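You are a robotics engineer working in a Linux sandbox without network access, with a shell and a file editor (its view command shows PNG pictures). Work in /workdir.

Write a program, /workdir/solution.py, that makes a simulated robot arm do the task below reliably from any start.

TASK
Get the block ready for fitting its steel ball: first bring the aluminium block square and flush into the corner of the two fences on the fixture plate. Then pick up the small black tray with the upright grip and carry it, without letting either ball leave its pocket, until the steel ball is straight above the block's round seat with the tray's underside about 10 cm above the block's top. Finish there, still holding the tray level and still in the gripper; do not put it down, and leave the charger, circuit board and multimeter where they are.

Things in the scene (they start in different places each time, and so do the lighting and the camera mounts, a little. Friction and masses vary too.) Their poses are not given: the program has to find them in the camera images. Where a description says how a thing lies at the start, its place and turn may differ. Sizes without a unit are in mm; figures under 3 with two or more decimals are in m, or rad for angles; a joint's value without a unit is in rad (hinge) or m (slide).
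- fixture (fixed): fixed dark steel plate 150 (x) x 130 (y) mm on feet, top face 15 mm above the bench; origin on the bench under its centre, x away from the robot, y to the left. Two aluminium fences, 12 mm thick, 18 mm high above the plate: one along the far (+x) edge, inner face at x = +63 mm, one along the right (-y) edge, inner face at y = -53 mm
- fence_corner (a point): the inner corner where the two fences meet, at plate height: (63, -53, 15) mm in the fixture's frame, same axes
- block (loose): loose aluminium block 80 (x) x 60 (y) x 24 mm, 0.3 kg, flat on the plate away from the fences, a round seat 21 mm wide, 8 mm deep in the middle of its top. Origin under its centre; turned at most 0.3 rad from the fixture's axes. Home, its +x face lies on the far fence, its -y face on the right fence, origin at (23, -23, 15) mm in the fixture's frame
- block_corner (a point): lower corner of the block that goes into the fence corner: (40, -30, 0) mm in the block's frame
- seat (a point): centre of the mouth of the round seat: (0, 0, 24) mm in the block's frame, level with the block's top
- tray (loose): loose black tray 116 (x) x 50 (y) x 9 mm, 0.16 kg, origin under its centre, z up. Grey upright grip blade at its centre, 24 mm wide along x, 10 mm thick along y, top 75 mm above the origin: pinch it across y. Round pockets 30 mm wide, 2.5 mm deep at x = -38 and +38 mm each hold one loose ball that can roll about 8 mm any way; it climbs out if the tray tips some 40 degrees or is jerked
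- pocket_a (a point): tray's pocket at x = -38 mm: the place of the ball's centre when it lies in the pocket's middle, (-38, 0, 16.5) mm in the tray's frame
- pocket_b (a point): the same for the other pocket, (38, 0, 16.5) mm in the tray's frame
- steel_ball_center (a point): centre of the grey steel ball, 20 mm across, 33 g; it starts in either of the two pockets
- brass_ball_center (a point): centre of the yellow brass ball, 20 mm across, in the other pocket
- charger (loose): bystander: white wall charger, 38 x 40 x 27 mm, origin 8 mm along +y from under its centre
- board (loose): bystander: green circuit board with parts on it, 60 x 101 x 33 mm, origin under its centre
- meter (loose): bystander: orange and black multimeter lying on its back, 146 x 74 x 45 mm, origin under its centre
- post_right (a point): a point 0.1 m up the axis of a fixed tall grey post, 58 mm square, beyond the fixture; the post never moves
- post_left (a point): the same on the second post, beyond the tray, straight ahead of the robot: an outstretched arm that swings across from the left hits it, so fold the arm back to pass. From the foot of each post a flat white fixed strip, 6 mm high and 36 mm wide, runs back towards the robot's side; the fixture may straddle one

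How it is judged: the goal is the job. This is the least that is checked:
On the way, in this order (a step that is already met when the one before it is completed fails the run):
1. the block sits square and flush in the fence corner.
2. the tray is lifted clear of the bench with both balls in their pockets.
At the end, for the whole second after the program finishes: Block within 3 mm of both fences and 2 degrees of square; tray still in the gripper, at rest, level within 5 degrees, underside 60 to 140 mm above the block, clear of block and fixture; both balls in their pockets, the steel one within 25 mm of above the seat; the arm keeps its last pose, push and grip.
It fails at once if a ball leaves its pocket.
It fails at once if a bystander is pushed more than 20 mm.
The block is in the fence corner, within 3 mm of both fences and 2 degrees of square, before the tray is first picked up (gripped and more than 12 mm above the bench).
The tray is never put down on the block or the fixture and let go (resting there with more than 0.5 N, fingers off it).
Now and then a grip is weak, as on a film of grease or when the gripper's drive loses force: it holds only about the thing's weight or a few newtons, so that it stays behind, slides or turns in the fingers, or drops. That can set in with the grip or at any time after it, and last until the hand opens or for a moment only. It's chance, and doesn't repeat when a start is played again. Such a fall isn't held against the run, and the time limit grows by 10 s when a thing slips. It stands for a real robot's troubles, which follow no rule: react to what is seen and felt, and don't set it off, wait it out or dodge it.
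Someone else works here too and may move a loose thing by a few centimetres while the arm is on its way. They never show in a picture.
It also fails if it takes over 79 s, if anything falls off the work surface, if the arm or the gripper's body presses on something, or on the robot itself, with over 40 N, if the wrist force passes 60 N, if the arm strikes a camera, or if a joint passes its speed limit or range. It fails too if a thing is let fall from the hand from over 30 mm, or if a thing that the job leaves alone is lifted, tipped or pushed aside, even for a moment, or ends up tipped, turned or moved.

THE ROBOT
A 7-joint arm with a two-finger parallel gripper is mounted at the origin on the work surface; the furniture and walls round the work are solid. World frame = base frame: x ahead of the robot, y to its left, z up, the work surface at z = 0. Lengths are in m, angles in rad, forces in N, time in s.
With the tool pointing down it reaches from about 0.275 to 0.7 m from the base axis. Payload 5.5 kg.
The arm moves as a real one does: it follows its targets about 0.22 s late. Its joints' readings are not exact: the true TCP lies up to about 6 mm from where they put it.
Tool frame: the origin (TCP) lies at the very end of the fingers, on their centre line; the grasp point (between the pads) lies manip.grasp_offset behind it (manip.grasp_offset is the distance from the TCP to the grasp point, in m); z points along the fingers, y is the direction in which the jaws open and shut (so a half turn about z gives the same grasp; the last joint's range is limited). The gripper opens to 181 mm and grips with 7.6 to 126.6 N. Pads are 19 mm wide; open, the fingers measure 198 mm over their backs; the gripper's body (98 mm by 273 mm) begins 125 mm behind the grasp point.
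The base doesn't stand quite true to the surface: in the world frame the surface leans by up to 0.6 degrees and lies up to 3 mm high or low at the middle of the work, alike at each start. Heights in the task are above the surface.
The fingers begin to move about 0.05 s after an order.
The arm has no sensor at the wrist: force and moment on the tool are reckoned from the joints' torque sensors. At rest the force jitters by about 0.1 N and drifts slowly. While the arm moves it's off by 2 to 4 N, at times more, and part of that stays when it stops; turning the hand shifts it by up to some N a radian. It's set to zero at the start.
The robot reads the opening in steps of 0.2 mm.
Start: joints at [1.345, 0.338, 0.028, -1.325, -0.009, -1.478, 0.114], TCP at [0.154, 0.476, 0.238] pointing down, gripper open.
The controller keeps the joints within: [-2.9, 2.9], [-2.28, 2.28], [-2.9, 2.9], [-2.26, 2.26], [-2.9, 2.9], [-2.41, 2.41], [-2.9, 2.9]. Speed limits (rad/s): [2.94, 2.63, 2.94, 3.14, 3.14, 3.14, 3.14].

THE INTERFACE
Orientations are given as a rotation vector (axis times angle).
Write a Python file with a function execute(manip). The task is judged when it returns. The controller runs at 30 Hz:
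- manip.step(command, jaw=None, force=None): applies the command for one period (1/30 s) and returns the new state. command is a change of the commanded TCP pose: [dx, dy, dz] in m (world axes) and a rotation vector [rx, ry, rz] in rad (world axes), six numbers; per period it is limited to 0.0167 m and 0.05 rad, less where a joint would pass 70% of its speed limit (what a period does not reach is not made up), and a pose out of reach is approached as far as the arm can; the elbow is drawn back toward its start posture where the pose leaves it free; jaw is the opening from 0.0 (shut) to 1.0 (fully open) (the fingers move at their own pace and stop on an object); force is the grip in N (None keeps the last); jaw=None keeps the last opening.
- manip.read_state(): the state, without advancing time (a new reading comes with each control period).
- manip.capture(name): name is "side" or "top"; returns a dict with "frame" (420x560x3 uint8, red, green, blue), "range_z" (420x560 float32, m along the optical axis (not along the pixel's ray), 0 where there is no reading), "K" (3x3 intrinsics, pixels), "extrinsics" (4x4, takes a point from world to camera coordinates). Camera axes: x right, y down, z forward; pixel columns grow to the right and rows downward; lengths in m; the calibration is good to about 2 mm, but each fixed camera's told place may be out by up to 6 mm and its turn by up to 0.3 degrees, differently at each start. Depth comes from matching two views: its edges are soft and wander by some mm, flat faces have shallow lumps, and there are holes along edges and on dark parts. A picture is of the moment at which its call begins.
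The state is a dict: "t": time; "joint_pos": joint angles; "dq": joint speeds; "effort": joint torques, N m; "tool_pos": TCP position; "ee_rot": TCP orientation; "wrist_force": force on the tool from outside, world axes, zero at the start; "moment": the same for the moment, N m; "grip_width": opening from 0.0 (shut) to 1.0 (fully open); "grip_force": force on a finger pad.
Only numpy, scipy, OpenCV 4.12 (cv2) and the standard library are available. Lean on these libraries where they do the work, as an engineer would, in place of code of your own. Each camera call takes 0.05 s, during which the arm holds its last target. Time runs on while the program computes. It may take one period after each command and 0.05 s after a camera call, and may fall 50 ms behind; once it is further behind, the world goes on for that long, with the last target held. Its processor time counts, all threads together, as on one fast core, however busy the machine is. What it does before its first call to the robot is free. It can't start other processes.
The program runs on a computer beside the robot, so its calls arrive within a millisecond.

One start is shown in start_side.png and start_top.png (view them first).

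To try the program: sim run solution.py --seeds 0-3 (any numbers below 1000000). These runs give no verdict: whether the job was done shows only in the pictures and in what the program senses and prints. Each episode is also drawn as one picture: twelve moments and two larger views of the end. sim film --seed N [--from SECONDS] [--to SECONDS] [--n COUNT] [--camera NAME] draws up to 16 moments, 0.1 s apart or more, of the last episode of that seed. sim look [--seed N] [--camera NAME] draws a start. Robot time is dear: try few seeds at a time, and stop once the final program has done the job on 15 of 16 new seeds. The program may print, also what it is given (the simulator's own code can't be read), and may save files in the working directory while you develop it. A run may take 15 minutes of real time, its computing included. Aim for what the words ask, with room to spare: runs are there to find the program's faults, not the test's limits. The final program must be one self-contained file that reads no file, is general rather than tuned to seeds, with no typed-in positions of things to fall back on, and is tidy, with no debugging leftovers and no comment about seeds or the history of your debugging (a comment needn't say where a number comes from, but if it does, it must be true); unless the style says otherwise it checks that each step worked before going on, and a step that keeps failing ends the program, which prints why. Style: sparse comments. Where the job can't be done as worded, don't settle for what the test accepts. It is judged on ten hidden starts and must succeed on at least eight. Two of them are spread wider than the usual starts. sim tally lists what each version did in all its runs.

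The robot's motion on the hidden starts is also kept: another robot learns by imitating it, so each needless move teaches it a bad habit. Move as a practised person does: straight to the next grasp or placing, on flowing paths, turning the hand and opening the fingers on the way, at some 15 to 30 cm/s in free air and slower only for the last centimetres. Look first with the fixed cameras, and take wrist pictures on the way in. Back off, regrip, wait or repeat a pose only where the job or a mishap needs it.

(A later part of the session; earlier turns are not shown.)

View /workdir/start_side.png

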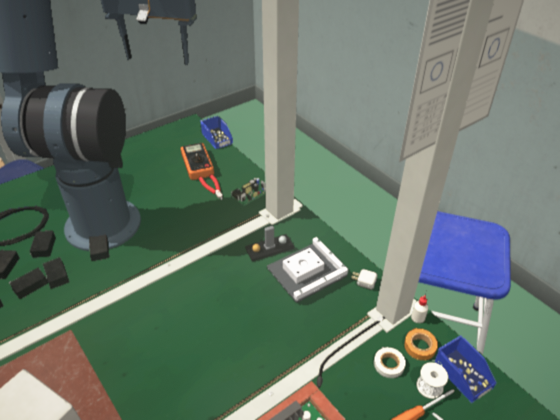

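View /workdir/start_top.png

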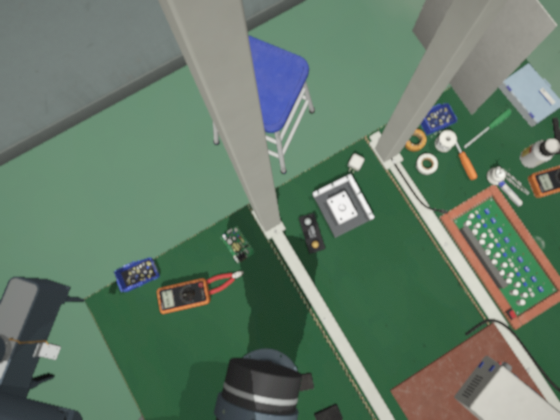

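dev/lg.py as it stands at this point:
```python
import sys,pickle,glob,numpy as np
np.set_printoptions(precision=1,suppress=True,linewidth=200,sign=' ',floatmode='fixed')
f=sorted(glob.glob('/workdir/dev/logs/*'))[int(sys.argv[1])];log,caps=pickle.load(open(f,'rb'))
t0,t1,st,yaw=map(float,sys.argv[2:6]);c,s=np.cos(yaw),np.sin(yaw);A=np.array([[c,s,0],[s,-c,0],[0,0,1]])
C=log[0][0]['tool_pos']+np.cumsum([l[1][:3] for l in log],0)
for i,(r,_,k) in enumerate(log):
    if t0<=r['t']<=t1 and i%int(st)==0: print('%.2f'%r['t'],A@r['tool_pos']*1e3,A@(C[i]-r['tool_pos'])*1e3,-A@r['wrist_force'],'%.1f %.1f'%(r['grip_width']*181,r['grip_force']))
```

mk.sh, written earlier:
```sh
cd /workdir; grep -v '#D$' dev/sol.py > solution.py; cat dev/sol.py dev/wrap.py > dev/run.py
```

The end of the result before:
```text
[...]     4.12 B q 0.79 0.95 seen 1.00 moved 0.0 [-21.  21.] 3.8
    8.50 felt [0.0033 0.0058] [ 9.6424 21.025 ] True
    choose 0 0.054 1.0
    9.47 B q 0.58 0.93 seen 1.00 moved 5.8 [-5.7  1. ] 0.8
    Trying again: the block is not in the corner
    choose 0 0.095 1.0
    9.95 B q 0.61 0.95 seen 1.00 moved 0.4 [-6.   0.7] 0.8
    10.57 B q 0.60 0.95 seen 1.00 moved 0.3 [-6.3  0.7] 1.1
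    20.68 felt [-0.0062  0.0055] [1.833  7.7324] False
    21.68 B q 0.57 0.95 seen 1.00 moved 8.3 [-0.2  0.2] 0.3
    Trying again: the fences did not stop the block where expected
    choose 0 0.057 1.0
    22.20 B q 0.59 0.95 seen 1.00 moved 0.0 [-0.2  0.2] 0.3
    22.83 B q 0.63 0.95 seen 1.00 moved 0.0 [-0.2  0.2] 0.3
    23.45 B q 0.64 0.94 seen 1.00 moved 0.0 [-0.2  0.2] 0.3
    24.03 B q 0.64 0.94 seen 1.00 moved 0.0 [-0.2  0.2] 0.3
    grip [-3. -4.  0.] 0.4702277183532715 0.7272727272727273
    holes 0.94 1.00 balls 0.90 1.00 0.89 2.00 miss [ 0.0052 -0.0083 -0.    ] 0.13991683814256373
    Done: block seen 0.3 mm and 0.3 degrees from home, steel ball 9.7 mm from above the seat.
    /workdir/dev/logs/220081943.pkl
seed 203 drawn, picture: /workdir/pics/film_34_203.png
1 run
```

```bash
cd /workdir/dev; python3 lg.py -3 5.9 9.3 2 0.5;echo; python3 lg.py -2 6.3 8.9 2 0.5; echo; python3 lg.py -1 6.5 9 3 0.5;  python3 lg.py -1 11 15 4 0.5
```

```text
5.90 [ 107.4  549.0   23.2] [ 0.5  3.4  0.8] [ 0.2  1.6  1.2] 48.0 0.2
5.97 [ 107.7  550.0   23.7] [ 0.3  3.2  0.3] [-0.4  3.0  1.6] 48.0 0.7
6.03 [ 108.0  550.9   24.0] [ 0.1  3.1 -0.0] [-0.6  2.3  0.8] 48.0 0.8
6.10 [ 108.2  551.8   24.2] [ 0.1  3.0 -0.2] [-0.4  1.2  0.4] 48.0 0.5
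6.17 [ 108.3  552.5   24.2] [ 0.0  3.1 -0.2] [-0.0  5.8  1.2] 48.0 2.8
6.23 [ 108.3  552.8   23.9] [-0.1  0.0  0.1] [ 0.4 11.6 -4.3] 48.0 5.6
6.30 [ 108.3  553.0   23.8] [ 0.7 -0.9  0.2] [ 2.1 17.1 -8.0] 48.0 8.5
6.37 [ 108.4  553.3   24.2] [ 2.3 -1.1 -0.2] [  5.2  25.6   2.0] 48.2 13.3
6.43 [ 108.5  553.5   24.9] [ 3.6 -1.0 -0.9] [  8.4  30.7   3.2] 48.2 15.6
6.50 [ 109.4  553.2   25.3] [ 2.7 -0.8 -1.3] [  6.9  22.0   4.2] 48.2 11.1
6.57 [ 110.7  553.0   25.7] [ 2.4 -0.9 -1.7] [  6.0  19.9   3.8] 48.2 10.4
6.63 [ 111.7  553.0   25.8] [ 2.2 -0.9 -1.8] [  6.9  20.2   3.4] 48.2 10.8
6.70 [ 112.5  552.9   25.7] [ 1.8 -0.9 -1.7] [  6.9  19.4   4.0] 48.2 10.5
6.77 [ 113.3  552.9   25.7] [ 1.7 -0.9 -1.7] [  6.6  19.3   4.4] 48.2 10.4
6.83 [ 114.0  552.8   25.7] [ 1.7 -0.9 -1.7] [  7.5  19.6   4.7] 48.2 10.3
6.90 [ 114.7  552.8   25.7] [ 1.6 -0.9 -1.7] [  6.6  20.0   4.2] 48.2 10.3
6.97 [ 115.4  552.8   25.7] [ 1.7 -0.9 -1.7] [  6.8  19.8   3.4] 48.2 10.3
7.03 [ 116.0  552.7   25.7] [ 1.8 -0.9 -1.7] [  6.2  19.2   2.6] 48.2 10.3
7.10 [ 116.7  552.7   25.7] [ 1.9 -0.9 -1.7] [  5.9  19.2   3.0] 48.2 10.3
7.17 [ 117.4  552.6   25.7] [ 1.9 -0.9 -1.7] [  6.4  19.1   3.3] 48.2 10.3
7.23 [ 118.2  552.6   25.7] [ 1.8 -0.9 -1.7] [  6.2  19.4   3.1] 48.2 10.2
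7.30 [ 118.9  552.5   25.7] [ 1.8 -0.9 -1.7] [  6.6  20.0   2.1] 48.2 10.2
7.37 [ 119.6  552.5   25.7] [ 1.8 -0.9 -1.7] [  6.4  19.6   1.9] 48.2 10.2
7.43 [ 120.3  552.4   25.7] [ 1.8 -0.9 -1.7] [  6.6  19.5   1.3] 48.2 10.2
7.50 [ 121.1  552.4   25.7] [ 1.8 -0.9 -1.7] [  6.4  19.8   1.4] 48.2 10.2
7.57 [ 121.8  552.4   25.7] [ 1.8 -0.9 -1.7] [  6.1  19.3   1.4] 48.2 10.2
7.63 [ 122.5  552.3   25.7] [ 1.9 -0.9 -1.7] [  6.2  19.1   1.3] 48.2 10.2
7.70 [ 123.2  552.3   25.7] [ 1.9 -0.9 -1.7] [  6.1  18.9   1.4] 48.2 10.2
7.77 [ 124.0  552.2   25.7] [ 1.9 -0.9 -1.7] [  5.8  18.6   1.9] 48.2 10.2
7.83 [ 124.7  552.2   25.7] [ 1.9 -0.9 -1.7] [  5.8  18.9   1.9] 48.2 10.2
7.90 [ 125.5  552.1   25.7] [ 1.9 -0.9 -1.7] [  5.5  19.0   1.7] 48.2 10.2
7.97 [ 126.2  552.1   25.7] [ 2.0 -0.9 -1.7] [  5.4  19.6   1.7] 48.2 10.2
8.03 [ 126.9  552.0   25.7] [ 2.1 -0.9 -1.7] [  5.0  19.4   2.3] 48.2 10.2
8.10 [ 127.7  552.0   25.7] [ 2.1 -0.9 -1.7] [  5.0  19.6   1.2] 48.2 10.2
8.17 [ 128.3  552.0   25.7] [ 2.2 -0.9 -1.7] [  5.0  19.7   0.9] 48.2 10.3
8.23 [ 129.0  551.9   25.7] [ 2.1 -0.9 -1.7] [  5.6  19.4   1.5] 48.2 10.3
8.30 [ 129.7  551.9   25.7] [ 2.1 -0.9 -1.7] [  5.8  20.1   0.6] 48.2 10.3
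8.37 [ 130.2  551.8   25.7] [ 2.2 -0.9 -1.7] [  8.7  20.3   1.0] 48.0 10.4
8.43 [ 130.3  551.8   25.7] [ 1.5 -0.9 -1.7] [ 11.1  19.9   0.4] 48.0 10.4
8.50 [ 130.4  551.8   25.7] [-2.3 -2.0 -0.0] [ 12.9  19.8   0.4] 48.0 10.3
8.57 [ 130.3  551.8   25.7] [-2.5 -2.2  0.0] [ 11.2  18.6   1.7] 48.0 9.7
8.63 [ 130.2  551.7   26.1] [-3.0 -2.8 -0.0] [  5.3  16.5   2.5] 48.0 8.6
8.70 [ 130.0  551.7   26.8] [-4.3 -4.1  0.3] [  1.2  15.5   2.0] 48.0 8.1
8.77 [ 129.8  551.7   27.6] [-6.2 -5.9  2.4] [-2.3 13.8  1.5] 48.0 7.0
8.83 [ 129.3  551.6   28.6] [-7.7 -7.6  7.0] [-5.2  9.4  0.5] 48.0 4.9
8.90 [ 128.0  551.6   30.5] [-7.9 -8.9 13.9] [-3.3  8.3  1.7] 48.0 4.2
8.97 [ 126.3  551.9   33.8] [-6.9 -9.9 21.8] [-3.4  5.4  2.1] 48.0 2.9
9.03 [ 124.6  551.1   39.2] [-5.2 -9.5 28.8] [-1.6 -2.8  1.8] 48.0 0.0
9.10 [ 123.1  546.6   45.8] [-2.3 -6.2 34.0] [-1.1 -2.5  1.4] 48.0 0.0
9.17 [ 122.1  542.1   54.2] [ 2.3 -4.9 35.0] [-0.9 -0.8  2.2] 48.0 0.0
9.23 [ 122.0  541.3   65.2] [ 9.0 -9.9 30.3] [-1.8 -1.9  0.4] 48.0 0.0
9.30 [ 122.0  541.0   76.3] [ 18.7 -17.9  22.4] [-0.4 -2.1 -0.2] 48.0 0.0

6.32 [ 236.6  588.0   24.1] [-0.6  1.3 -0.1] [-4.3  2.6 -4.3] 48.0 1.7
6.38 [ 236.7  588.5   24.1] [-0.8  1.0 -0.1] [-4.7  5.0 -6.5] 48.0 3.5
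6.45 [ 236.9  588.7   23.8] [-0.9 -0.1  0.2] [-3.7  7.9 -9.5] 48.0 4.5
6.52 [ 237.2  589.0   23.6] [-0.3 -1.0  0.4] [ -2.6  11.1 -11.8] 48.0 5.8
6.58 [ 237.6  589.3   23.4] [ 0.9 -0.8  0.6] [ -1.2  13.5 -13.1] 48.0 7.3
6.65 [ 238.1  589.6   23.3] [ 1.9 -0.7  0.7] [  1.0  15.9 -15.3] 48.0 9.1
6.72 [ 238.7  589.8   23.1] [ 2.2 -0.6  0.9] [  1.8  17.1 -17.0] 48.0 10.0
6.78 [ 239.4  590.0   23.0] [ 1.7 -0.7  1.0] [  2.5  17.7 -17.5] 48.0 10.4
6.85 [ 240.2  590.2   22.9] [ 1.3 -0.7  1.1] [  3.8  17.6 -17.7] 48.0 10.7
6.92 [ 241.1  590.3   22.8] [ 0.8 -0.7  1.2] [  3.8  16.5 -17.8] 48.2 10.8
6.98 [ 242.0  590.4   22.8] [ 0.7 -0.7  1.2] [  2.9  16.6 -13.9] 48.2 10.7
7.05 [ 242.8  590.5   22.9] [ 0.8 -0.7  1.1] [  2.5  16.4 -12.6] 48.2 10.8
7.12 [ 243.4  590.6   22.9] [ 0.9 -0.7  1.2] [  2.1  16.3 -15.4] 48.2 10.9
7.18 [ 243.9  590.6   22.8] [ 1.2 -0.7  1.2] [  2.8  16.9 -17.7] 48.2 11.2
7.25 [ 244.5  590.7   22.8] [ 1.2 -0.7  1.2] [  2.7  16.0 -15.7] 48.2 11.1
7.32 [ 245.3  590.8   22.8] [ 1.2 -0.7  1.2] [  2.4  15.7 -16.0] 48.2 11.1
7.38 [ 246.1  590.8   22.8] [ 1.2 -0.7  1.2] [  3.2  15.7 -16.8] 48.2 11.2
7.45 [ 246.8  590.9   22.8] [ 1.0 -0.7  1.2] [  3.7  15.8 -16.5] 48.2 11.2
7.52 [ 247.5  591.0   22.8] [ 1.0 -0.7  1.2] [  3.2  16.4 -17.2] 48.2 11.2
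7.58 [ 248.2  591.1   22.8] [ 1.1 -0.7  1.2] [  2.7  16.5 -17.8] 48.2 11.2
7.65 [ 248.9  591.1   22.8] [ 1.1 -0.7  1.2] [  3.2  16.8 -17.2] 48.2 11.2
7.72 [ 249.6  591.2   22.8] [ 1.1 -0.7  1.2] [  3.4  16.4 -17.2] 48.2 11.2
7.78 [ 250.3  591.3   22.8] [ 1.1 -0.7  1.2] [  2.5  16.5 -16.7] 48.2 11.3
7.85 [ 250.9  591.3   22.8] [ 1.2 -0.7  1.2] [  3.1  17.4 -16.5] 48.2 11.3
7.92 [ 251.6  591.4   22.8] [ 1.1 -0.7  1.2] [  3.1  18.5 -17.5] 48.2 11.4
7.98 [ 252.2  591.5   22.8] [ 1.1 -0.7  1.2] [  2.9  19.3 -17.0] 48.2 11.5
8.05 [ 252.8  591.5   22.8] [ 1.2 -0.7  1.2] [  3.4  19.0 -17.8] 48.2 12.2
8.12 [ 253.0  591.6   22.7] [ 0.9 -0.7  1.3] [  7.9  20.2 -21.4] 48.2 13.5
8.18 [ 253.1  591.6   22.7] [-2.5 -1.9  0.0] [ 10.7  21.7 -22.9] 48.2 14.5
8.25 [ 253.0  591.6   22.6] [-2.9 -2.3  0.3] [  6.9  20.5 -24.3] 48.2 13.7
8.32 [ 252.9  591.6   22.5] [-4.0 -3.2  0.9] [  2.2  17.5 -23.6] 48.2 12.2
8.38 [ 252.8  591.6   22.6] [-5.8 -4.7  2.7] [ -1.4  13.7 -19.3] 48.2 10.2
8.45 [ 252.6  591.4   22.8] [-7.8 -6.2  6.7] [-6.3  7.0 -8.4] 48.2 6.7
8.52 [ 251.3  590.6   23.3] [-8.4 -7.0 13.4] [-5.2  0.1  0.7] 48.0 3.3
8.58 [ 249.0  590.4   25.2] [-7.4 -7.6 21.6] [-3.8  1.4  1.4] 48.0 2.8
8.65 [ 247.2  589.2   29.4] [-6.0 -6.8 29.5] [-1.4 -3.1 -0.4] 48.0 0.0
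8.72 [ 247.0  586.1   36.6] [-5.6 -4.2 34.9] [-2.6 -2.6 -1.9] 48.0 0.0
8.78 [ 245.4  582.7   45.5] [-2.7 -2.7 37.3] [-2.8 -2.1 -1.3] 48.0 0.0
8.85 [ 242.2  579.9   55.3] [ 3.5 -4.3 36.1] [-2.0 -1.3 -1.2] 48.0 0.0

6.57 [ 157.3  543.6   24.7] [ 1.9 -1.3 -0.7] [  3.9  26.9   5.2] 48.2 12.0
6.67 [ 157.6  543.7   25.3] [ 3.3 -1.3 -1.3] [  9.7  27.1   4.0] 48.2 13.9
6.77 [ 158.7  543.4   25.7] [ 2.0 -1.2 -1.7] [  9.2  25.4   2.7] 48.2 13.3
6.87 [ 160.1  543.1   25.8] [ 1.7 -1.1 -1.8] [  8.9  23.6   3.3] 48.2 12.7
6.97 [ 161.0  543.0   25.8] [ 1.5 -1.1 -1.8] [  9.3  23.6   3.2] 48.2 12.6
7.07 [ 161.8  542.8   25.8] [ 1.6 -1.1 -1.8] [  8.9  24.3   3.3] 48.2 12.5
7.17 [ 162.6  542.6   25.8] [ 1.6 -1.1 -1.8] [  8.7  23.9   3.3] 48.2 12.5
7.27 [ 163.4  542.5   25.8] [ 1.6 -1.1 -1.8] [  8.5  23.6   3.7] 48.2 12.5
7.37 [ 164.2  542.3   25.8] [ 1.6 -1.1 -1.8] [  8.2  23.7   4.1] 48.2 12.5
7.47 [ 165.1  542.2   25.8] [ 1.6 -1.1 -1.8] [  8.9  23.3   4.3] 48.2 12.5
7.57 [ 165.9  542.0   25.8] [ 1.5 -1.1 -1.8] [  9.1  22.9   3.8] 48.2 12.5
7.67 [ 166.8  541.8   25.8] [ 1.5 -1.1 -1.8] [  9.2  23.8   3.9] 48.2 12.5
7.77 [ 167.5  541.7   25.8] [ 1.6 -1.1 -1.8] [  9.1  23.8   3.5] 48.2 12.5
7.87 [ 168.4  541.5   25.8] [ 1.6 -1.1 -1.8] [  9.2  23.9   3.5] 48.2 12.5
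7.97 [ 169.2  541.3   25.8] [ 1.6 -1.1 -1.8] [  9.1  23.8   3.5] 48.2 12.5
8.07 [ 170.0  541.2   25.8] [ 1.6 -1.1 -1.8] [  8.4  22.9   3.8] 48.2 12.5
8.17 [ 170.8  541.0   25.8] [ 1.6 -1.1 -1.8] [  8.5  21.9   3.8] 48.2 12.5
8.27 [ 171.7  540.9   25.8] [ 1.6 -1.1 -1.8] [  8.9  22.6   3.7] 48.2 12.5
8.37 [ 172.5  540.7   25.8] [ 1.5 -1.1 -1.8] [  8.9  23.0   3.2] 48.2 12.5
8.47 [ 173.1  540.6   25.8] [ 1.7 -1.1 -1.8] [ 12.5  21.9   2.8] 48.2 13.4
8.57 [ 173.2  540.5   25.8] [-2.6 -1.7  0.0] [ 14.7  21.5   2.6] 48.2 13.8
8.67 [ 173.0  540.5   26.2] [-3.4 -2.4 -0.1] [  7.2  17.9   4.9] 48.2 11.1
8.77 [ 172.8  540.5   27.3] [-5.9 -4.3  1.0] [  1.9  16.6   6.5] 48.2 9.1
8.87 [ 171.9  540.6   28.7] [-8.4 -6.7  7.0] [-0.4 12.5  4.8] 48.2 6.7
8.97 [ 169.6  541.3   32.0] [-8.3 -8.9 17.7] [-0.7 13.3  5.2] 48.2 6.6
11.02 [ 145.6  526.0   36.2] [  4.8   3.3 -11.6] [ 1.4  4.3  0.3] 48.0 0.0
11.15 [ 149.0  527.5   28.3] [ 2.7  3.5 -4.3] [ 0.2  2.8  2.0] 48.0 0.0
11.28 [ 150.7  527.5   24.4] [ 2.0  4.9 -0.4] [-1.2  3.9  1.0] 48.0 0.0
11.42 [ 152.1  526.9   22.9] [ 1.4  7.0  1.1] [-0.9  5.2  2.8] 48.0 0.0
11.55 [ 153.7  530.6   23.7] [ 0.4  4.8  0.3] [-0.8  4.6  1.8] 48.0 0.0
11.68 [ 154.3  534.4   24.3] [ 0.2  2.6 -0.3] [-1.0  4.4  2.4] 48.0 0.0
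11.82 [ 154.8  537.1   24.5] [ 0.1  1.5 -0.5] [-1.3  4.8  2.2] 48.0 0.0
11.95 [ 155.1  538.1   24.4] [ 0.2  2.0 -0.4] [-1.6  5.3  2.1] 48.0 0.0
12.08 [ 155.4  539.3   24.4] [ 0.2  2.3 -0.4] [-1.5  4.8  2.1] 48.0 0.0
12.22 [ 155.7  540.7   24.4] [ 0.2  2.5 -0.4] [-2.0  4.8  2.7] 48.0 0.0
12.35 [ 156.0  542.2   24.4] [ 0.2  2.6 -0.4] [-2.2  4.2  1.4] 48.0 0.1
12.48 [ 156.3  543.1   24.3] [ 0.2  3.2 -0.3] [-1.9  7.3  0.1] 48.0 1.9
12.62 [ 156.6  543.6   24.0] [-0.2 -0.1 -0.0] [ 0.0 14.1 -6.5] 48.0 5.1
12.75 [ 156.6  543.6   23.9] [ 2.5 -1.3  0.1] [ 1.1 15.0 -8.3] 48.0 5.5
12.88 [ 156.5  543.6   23.9] [ 3.7 -1.5  0.1] [ 0.1 16.7 -9.2] 48.0 6.2
13.02 [ 156.6  543.6   23.9] [ 3.5 -1.5  0.1] [  4.9  16.8 -10.4] 48.0 6.6
13.15 [ 156.8  543.6   23.8] [ 3.1 -1.4  0.2] [  7.9  17.3 -12.2] 48.0 7.3
13.28 [ 156.9  543.6   23.8] [ 2.7 -1.3  0.2] [  9.7  17.5 -12.4] 48.0 7.6
13.42 [ 157.4  543.3   23.6] [ 2.7 -1.2  0.4] [ 4.5 11.3 -8.0] 48.0 4.3
13.55 [ 158.2  543.0   23.4] [ 3.0 -0.3  0.6] [ 3.1  9.4 -7.1] 48.0 3.7
13.68 [ 158.3  543.1   23.4] [ 3.1 -0.3  0.6] [ 3.8 10.8 -7.8] 48.0 4.3
13.82 [ 158.6  543.0   23.3] [ 2.8 -1.0  0.7] [ 4.8 11.8 -8.9] 48.0 4.7
13.95 [ 158.8  543.0   23.3] [ 2.5 -1.3  0.7] [ 5.5 12.6 -9.1] 48.0 5.0
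14.08 [ 159.0  542.9   23.0] [ 2.5 -1.1  1.0] [ 4.0 10.5 -6.8] 48.0 3.8
14.22 [ 159.3  542.8   22.8] [ 2.7  0.3  1.2] [ 4.0  9.4 -6.2] 48.0 3.5
14.35 [ 159.6  542.8   22.7] [ 2.5 -0.2  1.3] [ 4.5 10.4 -6.3] 48.0 3.8
14.48 [ 159.9  542.7   22.7] [ 2.4 -0.7  1.3] [ 5.2 11.0 -7.2] 48.0 4.1
14.62 [ 160.0  542.7   22.7] [ 2.2 -0.8  1.3] [ 5.6 11.3 -7.6] 48.0 4.3
14.75 [ 160.3  542.8   22.8] [ 2.1 -1.0  1.2] [ 5.4 12.7 -2.9] 48.0 5.2
14.88 [ 160.6  542.6   22.9] [ 2.5 -0.4  1.1] [ 3.4  9.6 -2.1] 48.0 3.6
```

```bash
cd /workdir && cat dev/sol.py
```

```bash
cd /workdir && cat dev/ed.py dev/mk.sh dev/lg.py dev/wrap.py; sim tally | tail -30
```

```text
"""Push the block into the fence corner, then hold the tray with its steel ball above the seat."""
import copy
import itertools
from collections import deque

import cv2
import numpy as np
from scipy.interpolate import make_interp_spline
from scipy.ndimage import maximum_filter
from scipy.spatial.transform import Rotation

cv2.setNumThreads(1)

UP = np.array([0.0, 0.0, 1.0])
FLAT = np.array([1.0, 1.0, 0.0])
HERE = np.eye(4)

PLATE_Z = 0.015
BLOCK_H = 0.024
BLOCK_HOME = np.array([0.023, -0.023, PLATE_Z])
SEAT_RADIUS = 0.0105
BLADE = 0.01
STEEL_POCKET = np.array([0.038, 0, 0.0165])  # the tray's +x is taken to point at the steel ball
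BRASS_POCKET = np.array([-0.038, 0, 0.0165])

DT = 1 / 30
LAG = 0.22
JAW_SPAN = 0.181
PAD_WIDTH = 0.019

FAST = 0.28
TURN_SPEED = 0.9
JOINT_SPEED = 1.45
ROOM = 0.05
CLEAR_Z = 0.1  # fingertips pass over the tray's blade
BUMP_FORCE = 14.0
LOOK_AT = (36, 20, 4)  # periods before the end of an approach
TRIES = 6

PUSH_GAP = 0.048
PUSH_HEIGHT = 0.009
STANDOFF = 0.016
SLIDE_IN = 0.014
PUSH_FORCE = np.array([14.0, 8.0])  # against the far and the right fence
CREEP = 0.012

GRASP_GAP = 0.04
GRIP_HEIGHT = 0.048
GRIP_FORCE = 60.0
LIGHT_GRIP = 9.0
LIFT = 0.065
HOVER = 0.1
ROLL = 0.005  # the balls roll on as the tray stops


class Failure(Exception):
    """The job cannot go on."""


class Retry(Exception):
    """A step went wrong, and the hand is empty and free to try again."""


def pose(xyz=(0, 0, 0), yaw=0.0, pitch=0.0):
    c, s, cp, sp = np.cos(yaw), np.sin(yaw), np.cos(pitch), np.sin(pitch)
    return np.array([[c * cp, -s, c * sp, xyz[0]], [s * cp, c, s * sp, xyz[1]],
                     [-sp, 0, cp, xyz[2]], [0, 0, 0, 1.0]])


def yaw_of(T):
    return np.arctan2(-T[0, 1], T[1, 1])


def wrap(angle):
    return (angle + np.pi) % (2 * np.pi) - np.pi


def apply(T, points):
    return np.asarray(points) @ T[:3, :3].T + T[:3, 3]


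# ---------------------------------------------------------------- vision
# A model is a list of point pairs astride a thing's edges, each with the colour contrast
# expected between them. Depth is too rough for poses: it marks obstacles and hidden points.

# weights on (log brightness, greenness, yellowness, dark spot)
BRIGHT = np.array([1.5, 0, 0, 0])
NOT_MAT = np.array([0, -2.0, 0, 0])
BLACK = np.array([-0.8, -1.0, 0, 0])
BRASS = np.array([0.5, 0, 2.0, 0])
STEEL = np.array([1.0, 0, -1.0, 0])
HOLE = np.array([0, 0, 0, 3.0])


def outline(lo, hi, eye, contrast, sides="xXyY", pitch=0.018):
    """Pairs astride the silhouette of a box; side "x" faces -x, side "X" faces +x."""
    pairs = []
    for side in sides:
        axis, sign = "xy".index(side.lower()), 1 if side.isupper() else -1
        p, out = np.zeros(3), sign * 0.003 * np.eye(3)[axis]
        p[axis] = hi[axis] if sign > 0 else lo[axis]
        p[2] = lo[2] if (eye - p) @ out > 0 else hi[2]
        count = max(1, round((hi[1 - axis] - lo[1 - axis]) / pitch))
        for along in np.linspace(lo[1 - axis], hi[1 - axis], 2 * count + 1)[1::2]:
            p[1 - axis] = along
            pairs.append(np.r_[p - out, p + out, contrast])
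    return pairs


def ring(radius, count):
    a = np.arange(count) * 2 * np.pi / count
    return radius * np.column_stack([np.cos(a), np.sin(a), 0 * a])


def fixture_model(eye):
    pairs = outline((-0.075, -0.053, 0.012), (0.063, 0.065, PLATE_Z), eye, NOT_MAT, "xY")
    # a fence's side may look like its top or like the plate, so both its edges are tried
    for z in (PLATE_Z, 0.033):
        pairs += outline((0.063, -0.053, z), (0.075, 0.065, 0.033), eye, 0.8 * BRIGHT, "xXY", 0.022)
        pairs += outline((-0.075, -0.065, z), (0.063, -0.053, 0.033), eye, 0.8 * BRIGHT, "xyY", 0.022)
    return pairs


def block_holes(eye):
    holes = np.array([(x, y, BLOCK_H) for x in (-0.03, 0.03) for y in (-0.02, 0.02)])
    return [np.r_[hole + 0.15 * d, hole + d, HOLE] for hole in holes for d in ring(0.007, 6)]


def block_model(eye):
    return outline((-0.04, -0.03, 0), (0.04, 0.03, BLOCK_H), eye, BRIGHT, pitch=0.014) + block_holes(eye)


def ball(centre, contrast):
    return [np.r_[centre + 0.3 * d, centre + d - 0.0075 * UP, contrast] for d in ring(0.018, 6)]


def tray_edges(eye):
    blade_top = (-0.012, -0.005, 0.075), (0.012, 0.005, 0.075)
    return (outline((-0.0575, -0.0245, 0), (0.0575, 0.0245, 0.009), eye, BLACK, pitch=0.01)
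            + outline(*blade_top, eye, BRIGHT, "xX", 0.003) + outline(*blade_top, eye, BRIGHT, "yY", 0.012))


def tray_model(eye):
    return tray_edges(eye) + ball(STEEL_POCKET, STEEL) + ball(BRASS_POCKET, BRASS)


class View:
    def __init__(self, shot):
        self.shot = shot
        self.to_world = np.linalg.inv(shot["extrinsics"])
        r, g, b = cv2.split(shot["frame"].astype(np.float32) + 10)
        grey = (r + g + b) / 3
        bright = np.log(grey)
        patch = np.ones((5, 5), np.uint8)
        self.colour = cv2.merge([bright, np.maximum(g - np.maximum(r, b), 0) * 1.3 / grey,
                                 np.maximum(r - b, 0) / grey,
                                 cv2.morphologyEx(bright, cv2.MORPH_BLACKHAT, patch)])
        self.nearest = cv2.erode(np.where(shot["range_z"] > 0, shot["range_z"], np.float32(9)), patch)

    def moved(self, T):
        view = copy.copy(self)
        view.to_world = T @ self.to_world
        return view

    def sample(self, poses, points):
        """Colour features of the points under each pose, and whether nothing hides them."""
        points = np.column_stack([points, np.ones(len(points))]).astype(np.float32)
        projection = self.shot["K"] @ np.linalg.inv(self.to_world)[:3]
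        u, v, z = (projection @ poses).astype(np.float32).transpose(1, 0, 2) @ points.T
        u, v = u / z, v / z
        return (cv2.remap(self.colour, u, v, cv2.INTER_LINEAR),
                cv2.remap(self.nearest, u, v, cv2.INTER_NEAREST) > z - 0.08)

    def rate(self, model, guess, grid):
        """For each pose on the grid: the contrast found, and the share of the model in view."""
        pairs = np.array(model(apply(np.linalg.inv(guess), self.to_world[:3, 3])), np.float32)
        inner, outer = (self.sample(guess @ grid, p) for p in (pairs[:, :3], pairs[:, 3:6]))
        clear = inner[1] & outer[1]
        contrast = np.einsum("pnc,nc->pn", inner[0] - outer[0], pairs[:, 6:])
        return np.array([(np.tanh(contrast) * clear).mean(1), clear.mean(1)])

    def cloud(self):
        z = self.shot["range_z"]
        jumps = cv2.morphologyEx(cv2.medianBlur(z, 3), cv2.MORPH_GRADIENT, np.ones((3, 3)))
        v, u = np.nonzero((jumps < 0.03) & (z > 0))
        rays = np.column_stack([u, v, np.ones(len(u))]) @ np.linalg.inv(self.shot["K"]).T
        return apply(self.to_world, rays * z[v, u, None])


def offsets(steps, counts):
    """Poses on a grid over x, y, z, yaw and pitch, with counts steps to each side."""
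    axes = [np.arange(-n, n + 1) * step for step, n in zip(steps, counts)]
    grid = np.stack(np.meshgrid(*axes, indexing="ij"), -1).reshape(-1, 5)
    T = np.tile(np.eye(4), (len(grid), 1, 1))
    T[:, :3, :3] = Rotation.from_euler("ZY", grid[:, 3:]).as_matrix()
    T[:, :3, 3] = grid[:, :3]
    return T


CLOSE = [offsets((0.002, 0.002, 0, 0.04, 0), (2, 2, 0, 2, 0))]
FINE = [offsets((s, s, 0, 20 * s, 0), (2, 2, 0, 2, 0)) for s in (0.001, 0.0003)]
NEAR = [offsets((0.005, 0.005, 0, 0.15, 0), (12, 12, 0, 4, 0))] + CLOSE
ANY_TURN = [offsets((0.008, 0.008, 0, 0.08, 0), (4, 4, 0, 14, 0))] + CLOSE
CAMERA_ERROR = [offsets((0.004, 0.004, 0, 0.03, 0), (8, 8, 0, 1, 0))] + CLOSE + FINE
IN_HAND = [offsets((0.005, 0, 0.005, 0, 0.1), (5, 0, 9, 0, 4))]
IN_HAND_FINE = [offsets((s, 0, s, 0, 20 * s), (3, 0, 3, 0, 3)) for s in (0.002, 0.0006)]
UNMOVED = [offsets((0.002, 0.002, 0, 0.03, 0), (2, 2, 0, 1, 0))]
UNSLIPPED = [pose(0.002 * UP) @ offsets((0.002, 0, 0.002, 0, 0.025), (2, 0, 3, 0, 2))]
SETTLED = [offsets((0.001, 0.001, 0, 0, 0), (6, 6, 0, 0, 0))]
IN_POCKET = [offsets((0.001, 0.001, 0, 0, 0), (11, 11, 0, 0, 0))]


class Match:
    """The best pose of a model near a guess, how well it fits and how much of it was in view."""

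    def __init__(self, views, model, guess, grids):
        self.pose = guess
        for grid in grids:
            score, seen = sum(view.rate(model, self.pose, grid) for view in views)
            merit = score / np.sqrt(seen + 0.2)
            best = np.argmax(merit)
            self.pose, self.seen, self.merit = self.pose @ grid[best], seen[best], merit[best]
            self.quality = score[best] / max(self.seen, 0.1)
        self.good = self.quality > 0.22 and self.seen > 0.2

    def beats(self, other):
        return self.good and self.merit > other.merit + 0.07


def search_bench(view):
    """Rough poses of the fixture and the tray, anywhere within reach."""
    cell = 0.004
    x, y = np.mgrid[0.1:0.85:cell, -0.75:0.75:cell]
    rows = np.array([pose((a, 0, 0.02)) for a in x[:, 0]])
    colour, clear = view.sample(rows, np.column_stack([0 * y[0], y[0], 0 * y[0]]))
    bright, green, yellow, _ = colour.transpose(2, 0, 1)

    def peaks(image, spacing, count):
        top = (image == maximum_filter(image, spacing)) & clear & (np.hypot(x, y) < 0.82)
        return np.column_stack([x[top], y[top], 0 * x[top]])[np.argsort(-image[top])[:count]]

    def blur(image, sigma):
        return cv2.GaussianBlur(image.astype(np.float32), (0, 0), sigma / cell)

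    metal = np.clip(bright - 4.0, 0, None) * (green < 0.15) * (yellow < 0.25) * clear
    fixtures = [Match([view], fixture_model, pose(p), ANY_TURN)
                for p in peaks(blur(metal, 0.035) - blur(metal, 0.08), 11, 6)]
    about_brass = np.array([pose(yaw=a) @ pose(-BRASS_POCKET * FLAT) for a in np.arange(0, 2 * np.pi, 0.08)])
    trays = [Match([view], tray_model, pose(p), [about_brass] + CLOSE)
             for p in peaks(blur(yellow, 0.005) - 2 * blur(yellow, 0.016), 7, 12)]
    return [max(found, key=lambda m: m.quality * min(m.seen, 0.7)).pose for found in (fixtures, trays)]


# ---------------------------------------------------------------- arm model

JOINT_AXES = np.array([(0, 0, 1), (0, 1, 0), (0, 0, 1), (0, -1, 0), (0, 0, 1), (0, -1, 0), (0, 0, 1.0)])
JOINT_RANGE = np.array([2.9, 2.28, 2.9, 2.26, 2.9, 2.41, 2.9])
LINKS = np.array([(0, 0.0998, 0.3215), (0, 0, 0.4307), (0, -0.089, 0), (0, 0, 0.3527),
                  (0, -0.0638, 0), (0, 0, 0.4561), (0, 0, 0)])
ELBOW_PULL = np.array([0, 0, 0.5, 0.6, 0, 0, 0])
# spheres (x, y, z, radius) that cover the links, by link
SPHERES = {
    2: [(0, y, 0, 0.085) for y in (-0.01, 0.06, 0.13)],
    4: [(0, 0.064, z, 0.062) for z in (-0.25, -0.2, -0.15, -0.1)]
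       + [(x, y, z, 0.022) for y in (0, 0.135)
          for x, z, _ in np.vstack([ring(0.035, 8), [(0, -0.075, 0)]])],
    6: [(x, y, z, 0.012) for x in (-0.027, 0.027) for y in np.linspace(-0.127, 0.127, 7)
        for z in (-0.15, -0.205, -0.26)]
       + [(0, y, z, 0.012) for y in (-0.025, 0.025) for z in (-0.09, -0.125)]
       + [(0.04, 0, -0.16, 0.03), (0, 0, -0.31, 0.04), (0, 0, -0.38, 0.04)],
}


def hand(point):
    """TCP pose of a waypoint (x, y, z, heading, lean): the jaws lie level across the heading."""
    return pose(point[:3], point[3], -point[4]) * (1, -1, -1, 1)


def link_frames(q):
    R, p, frames = np.eye(3), np.zeros((len(q), 3)), []
    turns = Rotation.from_rotvec((q.T[..., None] * JOINT_AXES[:, None]).reshape(-1, 3)).as_matrix()
    for turn, link in zip(turns.reshape(7, -1, 3, 3), LINKS):
        R = R @ turn
        p = p + R @ link
        frames.append((R, p))
    return frames


def follow(q, goals, rest, dt):
    """The joint angles that the controller will reach on its way from q to the TCP poses."""
    for _ in range(2):
        frames = link_frames(q)
        R, p = frames[-1]
        axes = np.stack([f[0] @ a for f, a in zip(frames, JOINT_AXES)], 1)
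        origins = np.stack([0 * p] + [f[1] for f in frames[:-1]], 1)
        J = np.concatenate([np.cross(axes, p[:, None] - origins), axes], 2).transpose(0, 2, 1)
        turn = (goals[:, :3, :3] * (-1, -1, 1)) @ R.transpose(0, 2, 1)
        error = np.hstack([goals[:, :3, 3] - p, Rotation.from_matrix(turn).as_rotvec()])
        pull = ELBOW_PULL * (rest - q) * dt / 2
        rhs = error[..., None] - J @ pull[..., None]
        JT = J.transpose(0, 2, 1)
        q = q + pull + (JT @ np.linalg.solve(J @ JT + 2e-4 * np.eye(6), rhs))[..., 0]
    return q


def body_spheres(q):
    frames, parts = link_frames(q), []
    for link, spheres in SPHERES.items():
        R, p = frames[link]
        parts.append(np.array(spheres)[:, :3] @ R.transpose(0, 2, 1) + p[:, None])
    return np.concatenate(parts, 1), np.concatenate([np.array(s)[:, 3] for s in SPHERES.values()])


class Posts:
    """Distance maps of what stands tall ahead of the robot: one low down and one at any height."""
    CELL, CORNER, SHAPE, LOW = 0.004, np.array([-0.2, -0.9]), (300, 450), 0.45

    def __init__(self, views):
        points = np.vstack([view.cloud() for view in views])
        points = points[(points[:, 2] > 0.14) & (points[:, 2] < 0.9) & (points[:, 0] > 0.36)]
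        edges = [c + np.arange(n + 1) * self.CELL for c, n in zip(self.CORNER, self.SHAPE)]
        maps = []
        for part in (points[points[:, 2] < self.LOW], points):
            free = np.histogram2d(part[:, 0], part[:, 1], edges)[0] < 5
            maps.append(cv2.distanceTransform(np.uint8(free), cv2.DIST_L2, cv2.DIST_MASK_PRECISE))
        self.maps = self.CELL * np.array(maps)

    def clearance(self, q):
        centres, radii = body_spheres(q)
        cells = np.clip((centres[..., :2] - self.CORNER) / self.CELL, 0, np.array(self.SHAPE) - 1).astype(int)
        high = (centres[..., 2] + radii > self.LOW).astype(int)
        to_posts = self.maps[high, cells[..., 0], cells[..., 1]] - radii
        to_base = (np.linalg.norm(centres[..., :2], axis=2) - radii - 0.14)[:, -len(SPHERES[6]):]
        return np.minimum(to_posts.min(1), to_base.min(1))


# ---------------------------------------------------------------- motion

def timed(start, legs, stretch=1.0):
    """Times and waypoints of a route given as legs (waypoint, speed)."""
    points = np.array([start] + [point for point, _ in legs])
    steps = np.diff(points, axis=0)
    spans = np.maximum(np.linalg.norm(steps[:, :3], axis=1) / [speed for _, speed in legs],
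                       np.linalg.norm(steps[:, 3:], axis=1) / TURN_SPEED)
    return np.r_[0, np.cumsum(spans * stretch + 1e-6)], points


def moved(point, shift):
    return point + np.r_[shift, 0, 0]


def at_height(point, z):
    return moved(point, (z - point[2]) * UP)


def arcs(start, end):
    """The straight way from start to end, and arcs that draw the hand in towards the base."""
    yield [(end, FAST)]
    u = np.linspace(0, 1, 13)[1:, None]
    first, last = np.arctan2(start[1], start[0]), np.arctan2(end[1], end[0])
    for share, radius in itertools.product((0.85, 1.0), (0.28, 0.33, 0.38, 0.43)):
        middle = start + (end - start) * (0, 0, 0.65, 0.75, 0)
        middle[:2] = radius * pose(yaw=first + share * (last - first))[:2, 0]
< truncated lines 364-557 >
... + 0.05 * abs(wrap(yaw_of(now) - yaw_of(aimed)))
        if shift > 0.008 and self.arm.head()[2] < min(self.arm.target[2], CLEAR_Z - 0.02):
            self.arm.halt()
        return shift > 0.004

    def rise(self):
        head = self.arm.head()
        return [(at_height(head, CLEAR_Z), 0.2)] if head[2] < CLEAR_Z - 0.02 else []

    # ---- the block

    def push_point(self, block, heading, lean):
        """Waypoint at which the open fingers touch the block to either side of its free corner."""
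        angle, half = heading - yaw_of(block), PUSH_GAP / 2
        between = apply(block, (-0.04 - half * np.sin(angle), 0.03 - half * np.cos(angle), PUSH_HEIGHT))
        tip = between - PAD_WIDTH / 2 * np.cos(lean) * pose(yaw=heading)[:3, 0]
        return np.r_[tip + self.offset, heading, lean]

    def head_for_block(self):
        rise, options, routes, costs = self.rise(), [], [], []
        here = rise[-1][0] if rise else self.arm.head()
        for angle, lean in ((-0.785, 0.2), (-0.785, 0.05), (-0.55, 0.2), (-0.55, 0.4)):
            stance = (yaw_of(self.fixture) + angle, lean)
            start = self.push_point(self.block @ pose((-STANDOFF, STANDOFF, 0)), *stance)
            for arc in arcs(here, at_height(start, CLEAR_Z)):
                routes.append(rise + arc + [(moved(start, 0.025 * UP), 0.16), (start, 0.08),
                                            (self.push_point(self.home, *stance), 0.03)])
                costs.append(timed(here, arc)[0][-1] + abs(angle + 0.785) + abs(lean - 0.2))
                options.append(stance)
        best, stretch = self.arm.choose(self.posts, routes, costs)
        self.arm.go(routes[best][:-1], stretch[:-1])
        return options[best]

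    def reach_block(self):
        arm = self.arm
        stance, aimed = self.head_for_block(), self.block
        while arm.queue:
            arm.step(gap=PUSH_GAP, force=GRIP_FORCE)
            arm.check_bump()
            if len(arm.queue) in LOOK_AT:
                self.find_block([self.look("side")])
                if self.has_moved(self.block, aimed):
                    stance, aimed = self.head_for_block(), self.block
        return stance

    def push_block(self, stance):
        """Lay the block against the right fence, then slide it along until the far one stops it."""
        arm = self.arm
        axes = (self.fixture[:3, :2] * (1, -1)).T
        goal = self.push_point(self.home, *stance)[:3]
        start, bias = axes @ arm.head()[:3], arm.force(8)
        aim, speed = start, np.zeros(2)
        places, on_fence, in_corner = deque(maxlen=4), False, False
        for _ in range(round(10 / DT)):
            place, load = axes @ arm.state["tool_pos"], -axes @ (arm.force(2) - bias)
            left = axes @ goal - aim
            places.append(place)
            stalled = (np.ptp(places, axis=0) < 0.0005) & (load > 0.65 * PUSH_FORCE)
            stalled = (stalled | (load > PUSH_FORCE)) & (left < 0.02)
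            in_corner = on_fence and stalled[0]
            on_fence = on_fence or stalled[1]
            if in_corner or np.linalg.norm(arm.force(1) - bias) > 35 or left.min() < -0.025:
                break
            wanted = np.clip(3 * (left - 0.004), CREEP, 0.06)
            if not on_fence:
                wanted[0] = np.clip(3 * (left[0] - SLIDE_IN), 0, 0.06)
            speed = np.minimum(wanted, speed + 0.25 * DT)
            # the servo builds up force while the target leads the hand, so load cuts the lead
            ease = np.clip((PUSH_FORCE - load) / (PUSH_FORCE - 3), -0.3, 1)
            lead = ease * (0.02 if load.max() < 4 else LAG * np.maximum(speed, CREEP))
            aim = np.minimum(aim + speed * DT, place + lead)
            arm.step((aim - start) @ axes)
        felt = (arm.state["tool_pos"] - goal) * FLAT
        print('%.2f'%arm.state['t'],'felt', axes@felt, load, in_corner)  #D
        self.back_off(stance)
        if not in_corner:
            self.block = pose(felt) @ self.home
            arm.go(self.rise())
            arm.finish()
            self.find_block([self.look("side")])
            raise Retry("the fences did not stop the block where expected")
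        self.block, self.offset = self.home, self.offset + felt

    def back_off(self, stance):
        arm = self.arm
        contact, back = np.r_[arm.state["tool_pos"], stance], -pose(yaw=stance[0])[:3, 0]
        arm.pressing_until = arm.state["t"] + 1.1
        arm.restart(moved(contact, 0.003 * back))
        arm.go([(moved(contact, 0.015 * back + 0.003 * UP), 0.1)])
        while arm.queue:
            arm.step()

    # ---- the tray

    def grasp_legs(self, lean, skew):
        heading = yaw_of(self.tray)
        heading += skew + np.pi * np.round((yaw_of(self.fixture) - heading) / np.pi)
        grasp = np.r_[apply(self.tray, GRIP_HEIGHT * UP) + self.offset, heading, lean]
        grasp = moved(grasp, self.grasp_offset * hand(grasp)[:3, 2])
        back = apply(pose(yaw=heading), (-0.035, 0, CLEAR_Z - grasp[2]))
        return [(moved(grasp, back), FAST), (moved(grasp, 0.35 * back), 0.14), (grasp, 0.07)]

    def tray_in_hand(self, grasp):
        """The tray's pose in the hand once the jaws have squared and centred the blade."""
        yaw = grasp[3] + np.pi * np.round((yaw_of(self.tray) - grasp[3]) / np.pi)
        T = np.linalg.inv(hand(grasp)) @ pose(self.tray[:3, 3] + self.offset, yaw)
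        T[1, 3] = 0
        return T

    def above_seat(self):
        return apply(self.home, (BLOCK_H + HOVER) * UP)

    def carry_legs(self, grasp, turn):
        end = grasp + (0, 0, 0, turn, 0)
        pocket = apply(hand(end) @ self.tray_in_hand(grasp), STEEL_POCKET * FLAT)
        way = self.above_seat() + self.offset - pocket
        way -= ROLL * way * FLAT / np.linalg.norm(way * FLAT)
        return [(moved(grasp, LIFT * UP), 0.1), (moved(end, way), 0.17)]

    def head_for_tray(self):
        """Lean the hand back to clear the posts; as a last resort take the blade askew."""
        leans = (0.25, 0.4, 0.52, 0.64, 0.76, 0.88)
        options = [*itertools.product(leans, [0], (0, -0.35, 0.35)),
                   *itertools.product(leans[2:], (0.2, 0.4), [0])]
        routes, costs = [], []
        for lean, skew, turn in options:
            legs = self.grasp_legs(lean, skew)
            grasp = legs[-1][0]
            way = apply(pose(yaw=-grasp[3]), (self.arm.head() - grasp)[:3])
            astride = abs(way[1]) < 0.01 and np.linalg.norm(way) < 0.08
            legs = [(self.arm.head(), FAST), (grasp, 0.08)] if astride else self.rise() + legs
            routes.append(legs + self.carry_legs(grasp, turn))
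            costs.append(lean + abs(turn) + (3 + 3 * skew if skew else 0))
        best, stretch = self.arm.choose(self.posts, routes, costs)
        self.arm.go(routes[best][:-2], stretch[:-2])
        return routes[best][-2:]

    def reach_tray(self):
        """Bring the open fingers round the blade, watching both tray and block on the way."""
        arm = self.arm
        carry, aimed = self.head_for_tray(), self.tray
        while arm.moving():
            off_block = arm.state["t"] > arm.pressing_until - 0.3
            arm.step(gap=GRASP_GAP if off_block else None)
            arm.check_bump()
            if (off_block and len(arm.queue) in LOOK_AT) or not arm.moving():
                views = self.tray_views(self.look, self.tray)
                if self.find_block(views[:1]) and not self.block_is_home():
                    self.offset = np.zeros(3)
                    raise Retry("the block is not in the corner")
                self.find_tray(views)
                if self.has_moved(self.tray, aimed):
                    carry, aimed = self.head_for_tray(), self.tray
        return carry

    def pinching(self):
        return abs(self.arm.gap() - BLADE) < 0.004

    def gripping(self):
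        return self.pinching() and self.arm.state["grip_force"] > GRIP_FORCE / 2

    def move_jaws(self, start, end, force):
        for gap in np.linspace(start, end, round(abs(end - start) / 0.07 / DT) + 2)[1:]:
            self.arm.step(gap=gap, force=force)

    def regrip(self, why):
        """Let go and find the tray afresh."""
        self.move_jaws(self.arm.gap(), GRASP_GAP, LIGHT_GRIP)
        self.arm.settle(0.1)
        views, self.tray_seen = [self.look("side"), self.look("top")], 0.0
        if not self.find_tray(views):
            self.tray = search_bench(views[0])[1]
            if not self.find_tray(views):
                raise Failure(why + ", and the tray is not to be seen upright on the bench")
        raise Retry(why)

    def grip_tray(self):
        self.move_jaws(GRASP_GAP, 0, GRIP_FORCE)
        if not self.gripping():
            print('grip', self.arm.gap(), self.arm.state['grip_force'])  #D
            self.regrip("the fingers did not get a firm hold of the blade")
        self.in_hand = self.tray_in_hand(self.arm.target)
        seen = Match(self.tray_views(self.look_held, HERE), tray_edges, HERE, SETTLED)
        print('grip', seen.pose[:3,3]*1e3, seen.quality, seen.seen)  #D
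        self.in_hand = self.in_hand @ seen.pose

    def held_tray(self):
        return pose(-self.offset) @ self.arm.tcp() @ self.in_hand

    @staticmethod
    def slip(views):
        """The tray's change of pose in the fingers, or None if it has kept its place."""
        fit = Match(views, tray_edges, Match(views, tray_model, HERE, IN_HAND).pose, IN_HAND_FINE)
        print('   H q %.2f seen %.2f gain %.2f'%(fit.quality, fit.seen, fit.merit-Match(views, tray_edges, HERE, UNSLIPPED).merit), (fit.pose[:3,3]*1e3).round(1), np.degrees(fit.pose[0,2]).round(1), ['%.2f'%(fit.merit-Match(views, tray_edges, D, UNSLIPPED).merit) for D in (pose(.01*UP),pose(.02*UP),pose(.048*UP,0,.15)@pose(-.048*UP))])  #D
        return fit.pose if fit.beats(Match(views, tray_edges, HERE, UNSLIPPED)) else None

    def carry(self, legs, grasp):
        """Move the tray along the legs; if it slips, put it back for a fresh grip."""
        arm = self.arm
        arm.go(legs)
        for count in itertools.count(1):
            arm.step()
            if not self.gripping() or (count > 10 and count % 10 == 6):
                if not self.gripping(): print('%.2f'%arm.state['t'], 'weak', arm.gap(), arm.state['grip_force'])  #D
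                self.check_hold(self.tray_views(self.look_held, HERE), grasp)
            if not arm.moving():
                return

    def check_hold(self, views, grasp):
        slipped = self.slip(views) is not None
        self.arm.step()
        if not self.gripping():
            self.put_back(grasp, "the grip on the tray gave way")
        if slipped:
            self.put_back(grasp, "the tray slipped in the fingers")

    def set_down_point(self, grasp):
        """Waypoint that stands the tray, as it now hangs in the fingers, where it was taken from."""
        change = self.slip([self.look_held("side"), self.look_held("top")])
        if change is not None:
            self.in_hand = self.in_hand @ change
        heading = self.arm.target[3]
        tilt = np.arcsin(self.held_tray()[:2, 2] @ (np.cos(heading), np.sin(heading)))
        down = np.r_[grasp[:4], self.arm.target[4] + np.clip(tilt, -0.2, 0.2)]
        ends = apply(hand(down) @ self.in_hand, [(-0.058, 0, 0), (0.058, 0, 0)])
        return moved(down, -(ends[:, 2].min() + 0.001) * UP)

    def lower_tray(self, grasp):
        """Take the tray back to the bench, for as long as it stays between the fingers."""
        arm = self.arm
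        if np.linalg.norm(arm.target[:2] - grasp[:2]) < 0.005:
            arm.restart(arm.target, blend=0.4)
        else:
            arm.go([(moved(self.set_down_point(grasp), LIFT * UP), 0.17)])
            while arm.queue and self.pinching():
                arm.step()
        if not self.pinching():
            return
        down = self.set_down_point(grasp)
        arm.go([(at_height(down, min(arm.head()[2], down[2] + 0.012)), 0.12), (down, 0.04)])
        while arm.moving() and self.pinching():
            # a light grip lets the blade give when the tray meets the bench
            arm.step(force=LIGHT_GRIP if arm.state["tool_pos"][2] < down[2] + 0.025 else None)

    def put_back(self, grasp, why):
        arm = self.arm
        print('%.2f'%arm.state['t'], 'put back', why, arm.gap(), arm.state['grip_force'])  #D
        self.lower_tray(grasp)
        if not self.pinching():
            arm.restart(np.r_[arm.state["tool_pos"] + 0.01 * UP, arm.target[3:]])
            arm.step(gap=GRASP_GAP)
        tray = self.held_tray()
        self.tray = pose(tray[:3, 3] * FLAT, yaw_of(tray))
        arm.wait(LAG)
        self.regrip(why)

    def hold_over_seat(self, grasp):
        for _ in range(TRIES):
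            self.arm.wait(LAG)
            views = [self.look_held("side"), self.look_held("top")]
            self.check_hold(views, grasp)
            tray = self.held_tray()
            holes = Match([views[0].moved(tray)], block_holes, self.home, UNMOVED)
            if holes.seen > 0.7 and not holes.good:
                self.put_back(grasp, "the block has left the corner")
            steel = Match(views, lambda eye: ball(STEEL_POCKET, STEEL), HERE, IN_POCKET)
            brass = Match(views, lambda eye: ball(BRASS_POCKET, BRASS), HERE, IN_POCKET)
            if any(fit.seen > 0.8 and not fit.good for fit in (steel, brass)):
                raise Failure("a ball is not in its pocket")
            centre = apply(tray @ steel.pose if steel.seen > 0.8 else tray, STEEL_POCKET)
            miss = (self.above_seat() - centre) * FLAT
            print('holes %.2f %.2f balls %.2f %.2f %.2f %.2f'%(holes.quality,holes.seen,steel.quality, steel.seen, brass.quality, brass.seen), 'miss', miss, tray[2,3])  #D
            if np.linalg.norm(miss) < SEAT_RADIUS:
                return np.linalg.norm(miss)
            self.carry([(moved(self.arm.head(), miss), 0.03)], grasp)
        raise Failure("the steel ball does not come to rest above the seat")

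    def attempt(self):
        if not self.block_is_home():
            self.push_block(self.reach_block())
        legs = self.reach_tray()
        self.grip_tray()
        grasp = self.arm.target
        self.arm.restart(grasp, blend=0.7)
        self.carry(legs, grasp)
        miss = self.hold_over_seat(grasp)
        block = np.linalg.inv(self.home) @ self.block
        print("Done: block seen %.1f mm and %.1f degrees from home, steel ball %.1f mm from above the seat."
              % (1e3 * np.linalg.norm(block[:2, 3]), abs(np.degrees(yaw_of(block))), 1e3 * miss))


def execute(manip):
    try:
        job = Job(manip)
        for _ in range(TRIES):
            try:
                job.attempt()
                return
            except Retry as trouble:
                print("Trying again:", trouble)
        raise Failure("the job failed %d times over" % TRIES)
    except Failure as failure:
        print("Stopped:", failure)
```

```text
s=open('/workdir/dev/sol.py').read()
def rep(a,b,new):
    global s
    i=s.index(a);j=s.index(b,i);s=s[:i]+new+s[j:]
def sub(a,b):
    global s
    assert s.count(a)==1,(a,s.count(a));s=s.replace(a,b)
def save():
    open('/workdir/dev/sol.py','w').write(s);import os;os.system('sh /workdir/dev/mk.sh')
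cd /workdir; grep -v '#D$' dev/sol.py > solution.py; cat dev/sol.py dev/wrap.py > dev/run.py
import sys,pickle,glob,numpy as np
np.set_printoptions(precision=1,suppress=True,linewidth=200,sign=' ',floatmode='fixed')
f=sorted(glob.glob('/workdir/dev/logs/*'))[int(sys.argv[1])];log,caps=pickle.load(open(f,'rb'))
t0,t1,st,yaw=map(float,sys.argv[2:6]);c,s=np.cos(yaw),np.sin(yaw);A=np.array([[c,s,0],[s,-c,0],[0,0,1]])
C=log[0][0]['tool_pos']+np.cumsum([l[1][:3] for l in log],0)
for i,(r,_,k) in enumerate(log):
    if t0<=r['t']<=t1 and i%int(st)==0: print('%.2f'%r['t'],A@r['tool_pos']*1e3,A@(C[i]-r['tool_pos'])*1e3,-A@r['wrist_force'],'%.1f %.1f'%(r['grip_width']*181,r['grip_force']))


_exec = execute
class _Rec:
    def __init__(s, m): s.m=m; s.grasp_offset=m.grasp_offset; s.log=[]; s.caps=[]
    def read_state(s): return s.m.read_state()
    def step(s, c, jaw=None, force=None):
        k=dict(jaw=jaw,force=force)
        r=s.m.step(c, **k); s.log.append((r,np.array(c),k)); return r
    def capture(s, n):
        st=s.m.read_state(); c=s.m.capture(n); s.caps.append((n,st,c)); return c
def execute(manip):
    import pickle, time
    np.set_printoptions(precision=4,suppress=True,linewidth=200)
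    r=_Rec(manip)
    try: _exec(r)
    finally:
        name='/workdir/dev/logs/%d.pkl'%(time.time()*1000%1e9); print(name)
        pickle.dump((r.log,[(n,s,dict(c,range_z=c['range_z'].astype(np.float16))) for n,s,c in r.caps[:50]]),open(name,'wb'))
versions 1-2: 5 runs
version 3, dev/run.py: 1 runs, on seeds 0; peak wrist force 40 N, highest fall 0 mm, largest shift of a thing to be left alone 0 mm
version 4, dev/run.py: 3 runs, on seeds 1-2,78; peak wrist force 34 N, highest fall 2 mm, largest shift of a thing to be left alone 0 mm
version 5, dev/run.py: 3 runs, on seeds 1-3; peak wrist force 42 N, highest fall 0 mm, largest shift of a thing to be left alone 0 mm
version 6, dev/run.py: 4 runs, on seeds 4-7; peak wrist force 22 N, highest fall 0 mm, largest shift of a thing to be left alone 0 mm
version 7, dev/runA.py: 1 runs, on seeds 8; peak wrist force 23 N, highest fall 0 mm, largest shift of a thing to be left alone 0 mm
version 8, dev/runB.py: 1 runs, on seeds 9; peak wrist force 18 N, highest fall 3 mm, largest shift of a thing to be left alone 0 mm
version 9, dev/runB.py: 1 runs, on seeds 11; peak wrist force 61 N, highest fall 20 mm, largest shift of a thing to be left alone 0 mm
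version 10, dev/run.py: 2 runs, on seeds 89,107; peak wrist force 60 N, highest fall 1 mm, largest shift of a thing to be left alone 0 mm
version 11, dev/runB.py: 1 runs, on seeds 11; peak wrist force 21 N, highest fall 20 mm, largest shift of a thing to be left alone 0 mm
version 12, dev/runC.py: 1 runs, on seeds 89; peak wrist force 18 N, highest fall 2 mm, largest shift of a thing to be left alone 0 mm
version 13, solution.py as it stands: 8 runs, on seeds 200-207; peak wrist force 35 N, highest fall 2 mm, largest shift of a thing to be left alone 0 mm
version 14, dev/run.py: 3 runs, on seeds 200-201,203; peak wrist force 35 N, highest fall 2 mm, largest shift of a thing to be left alone 0 mm
```

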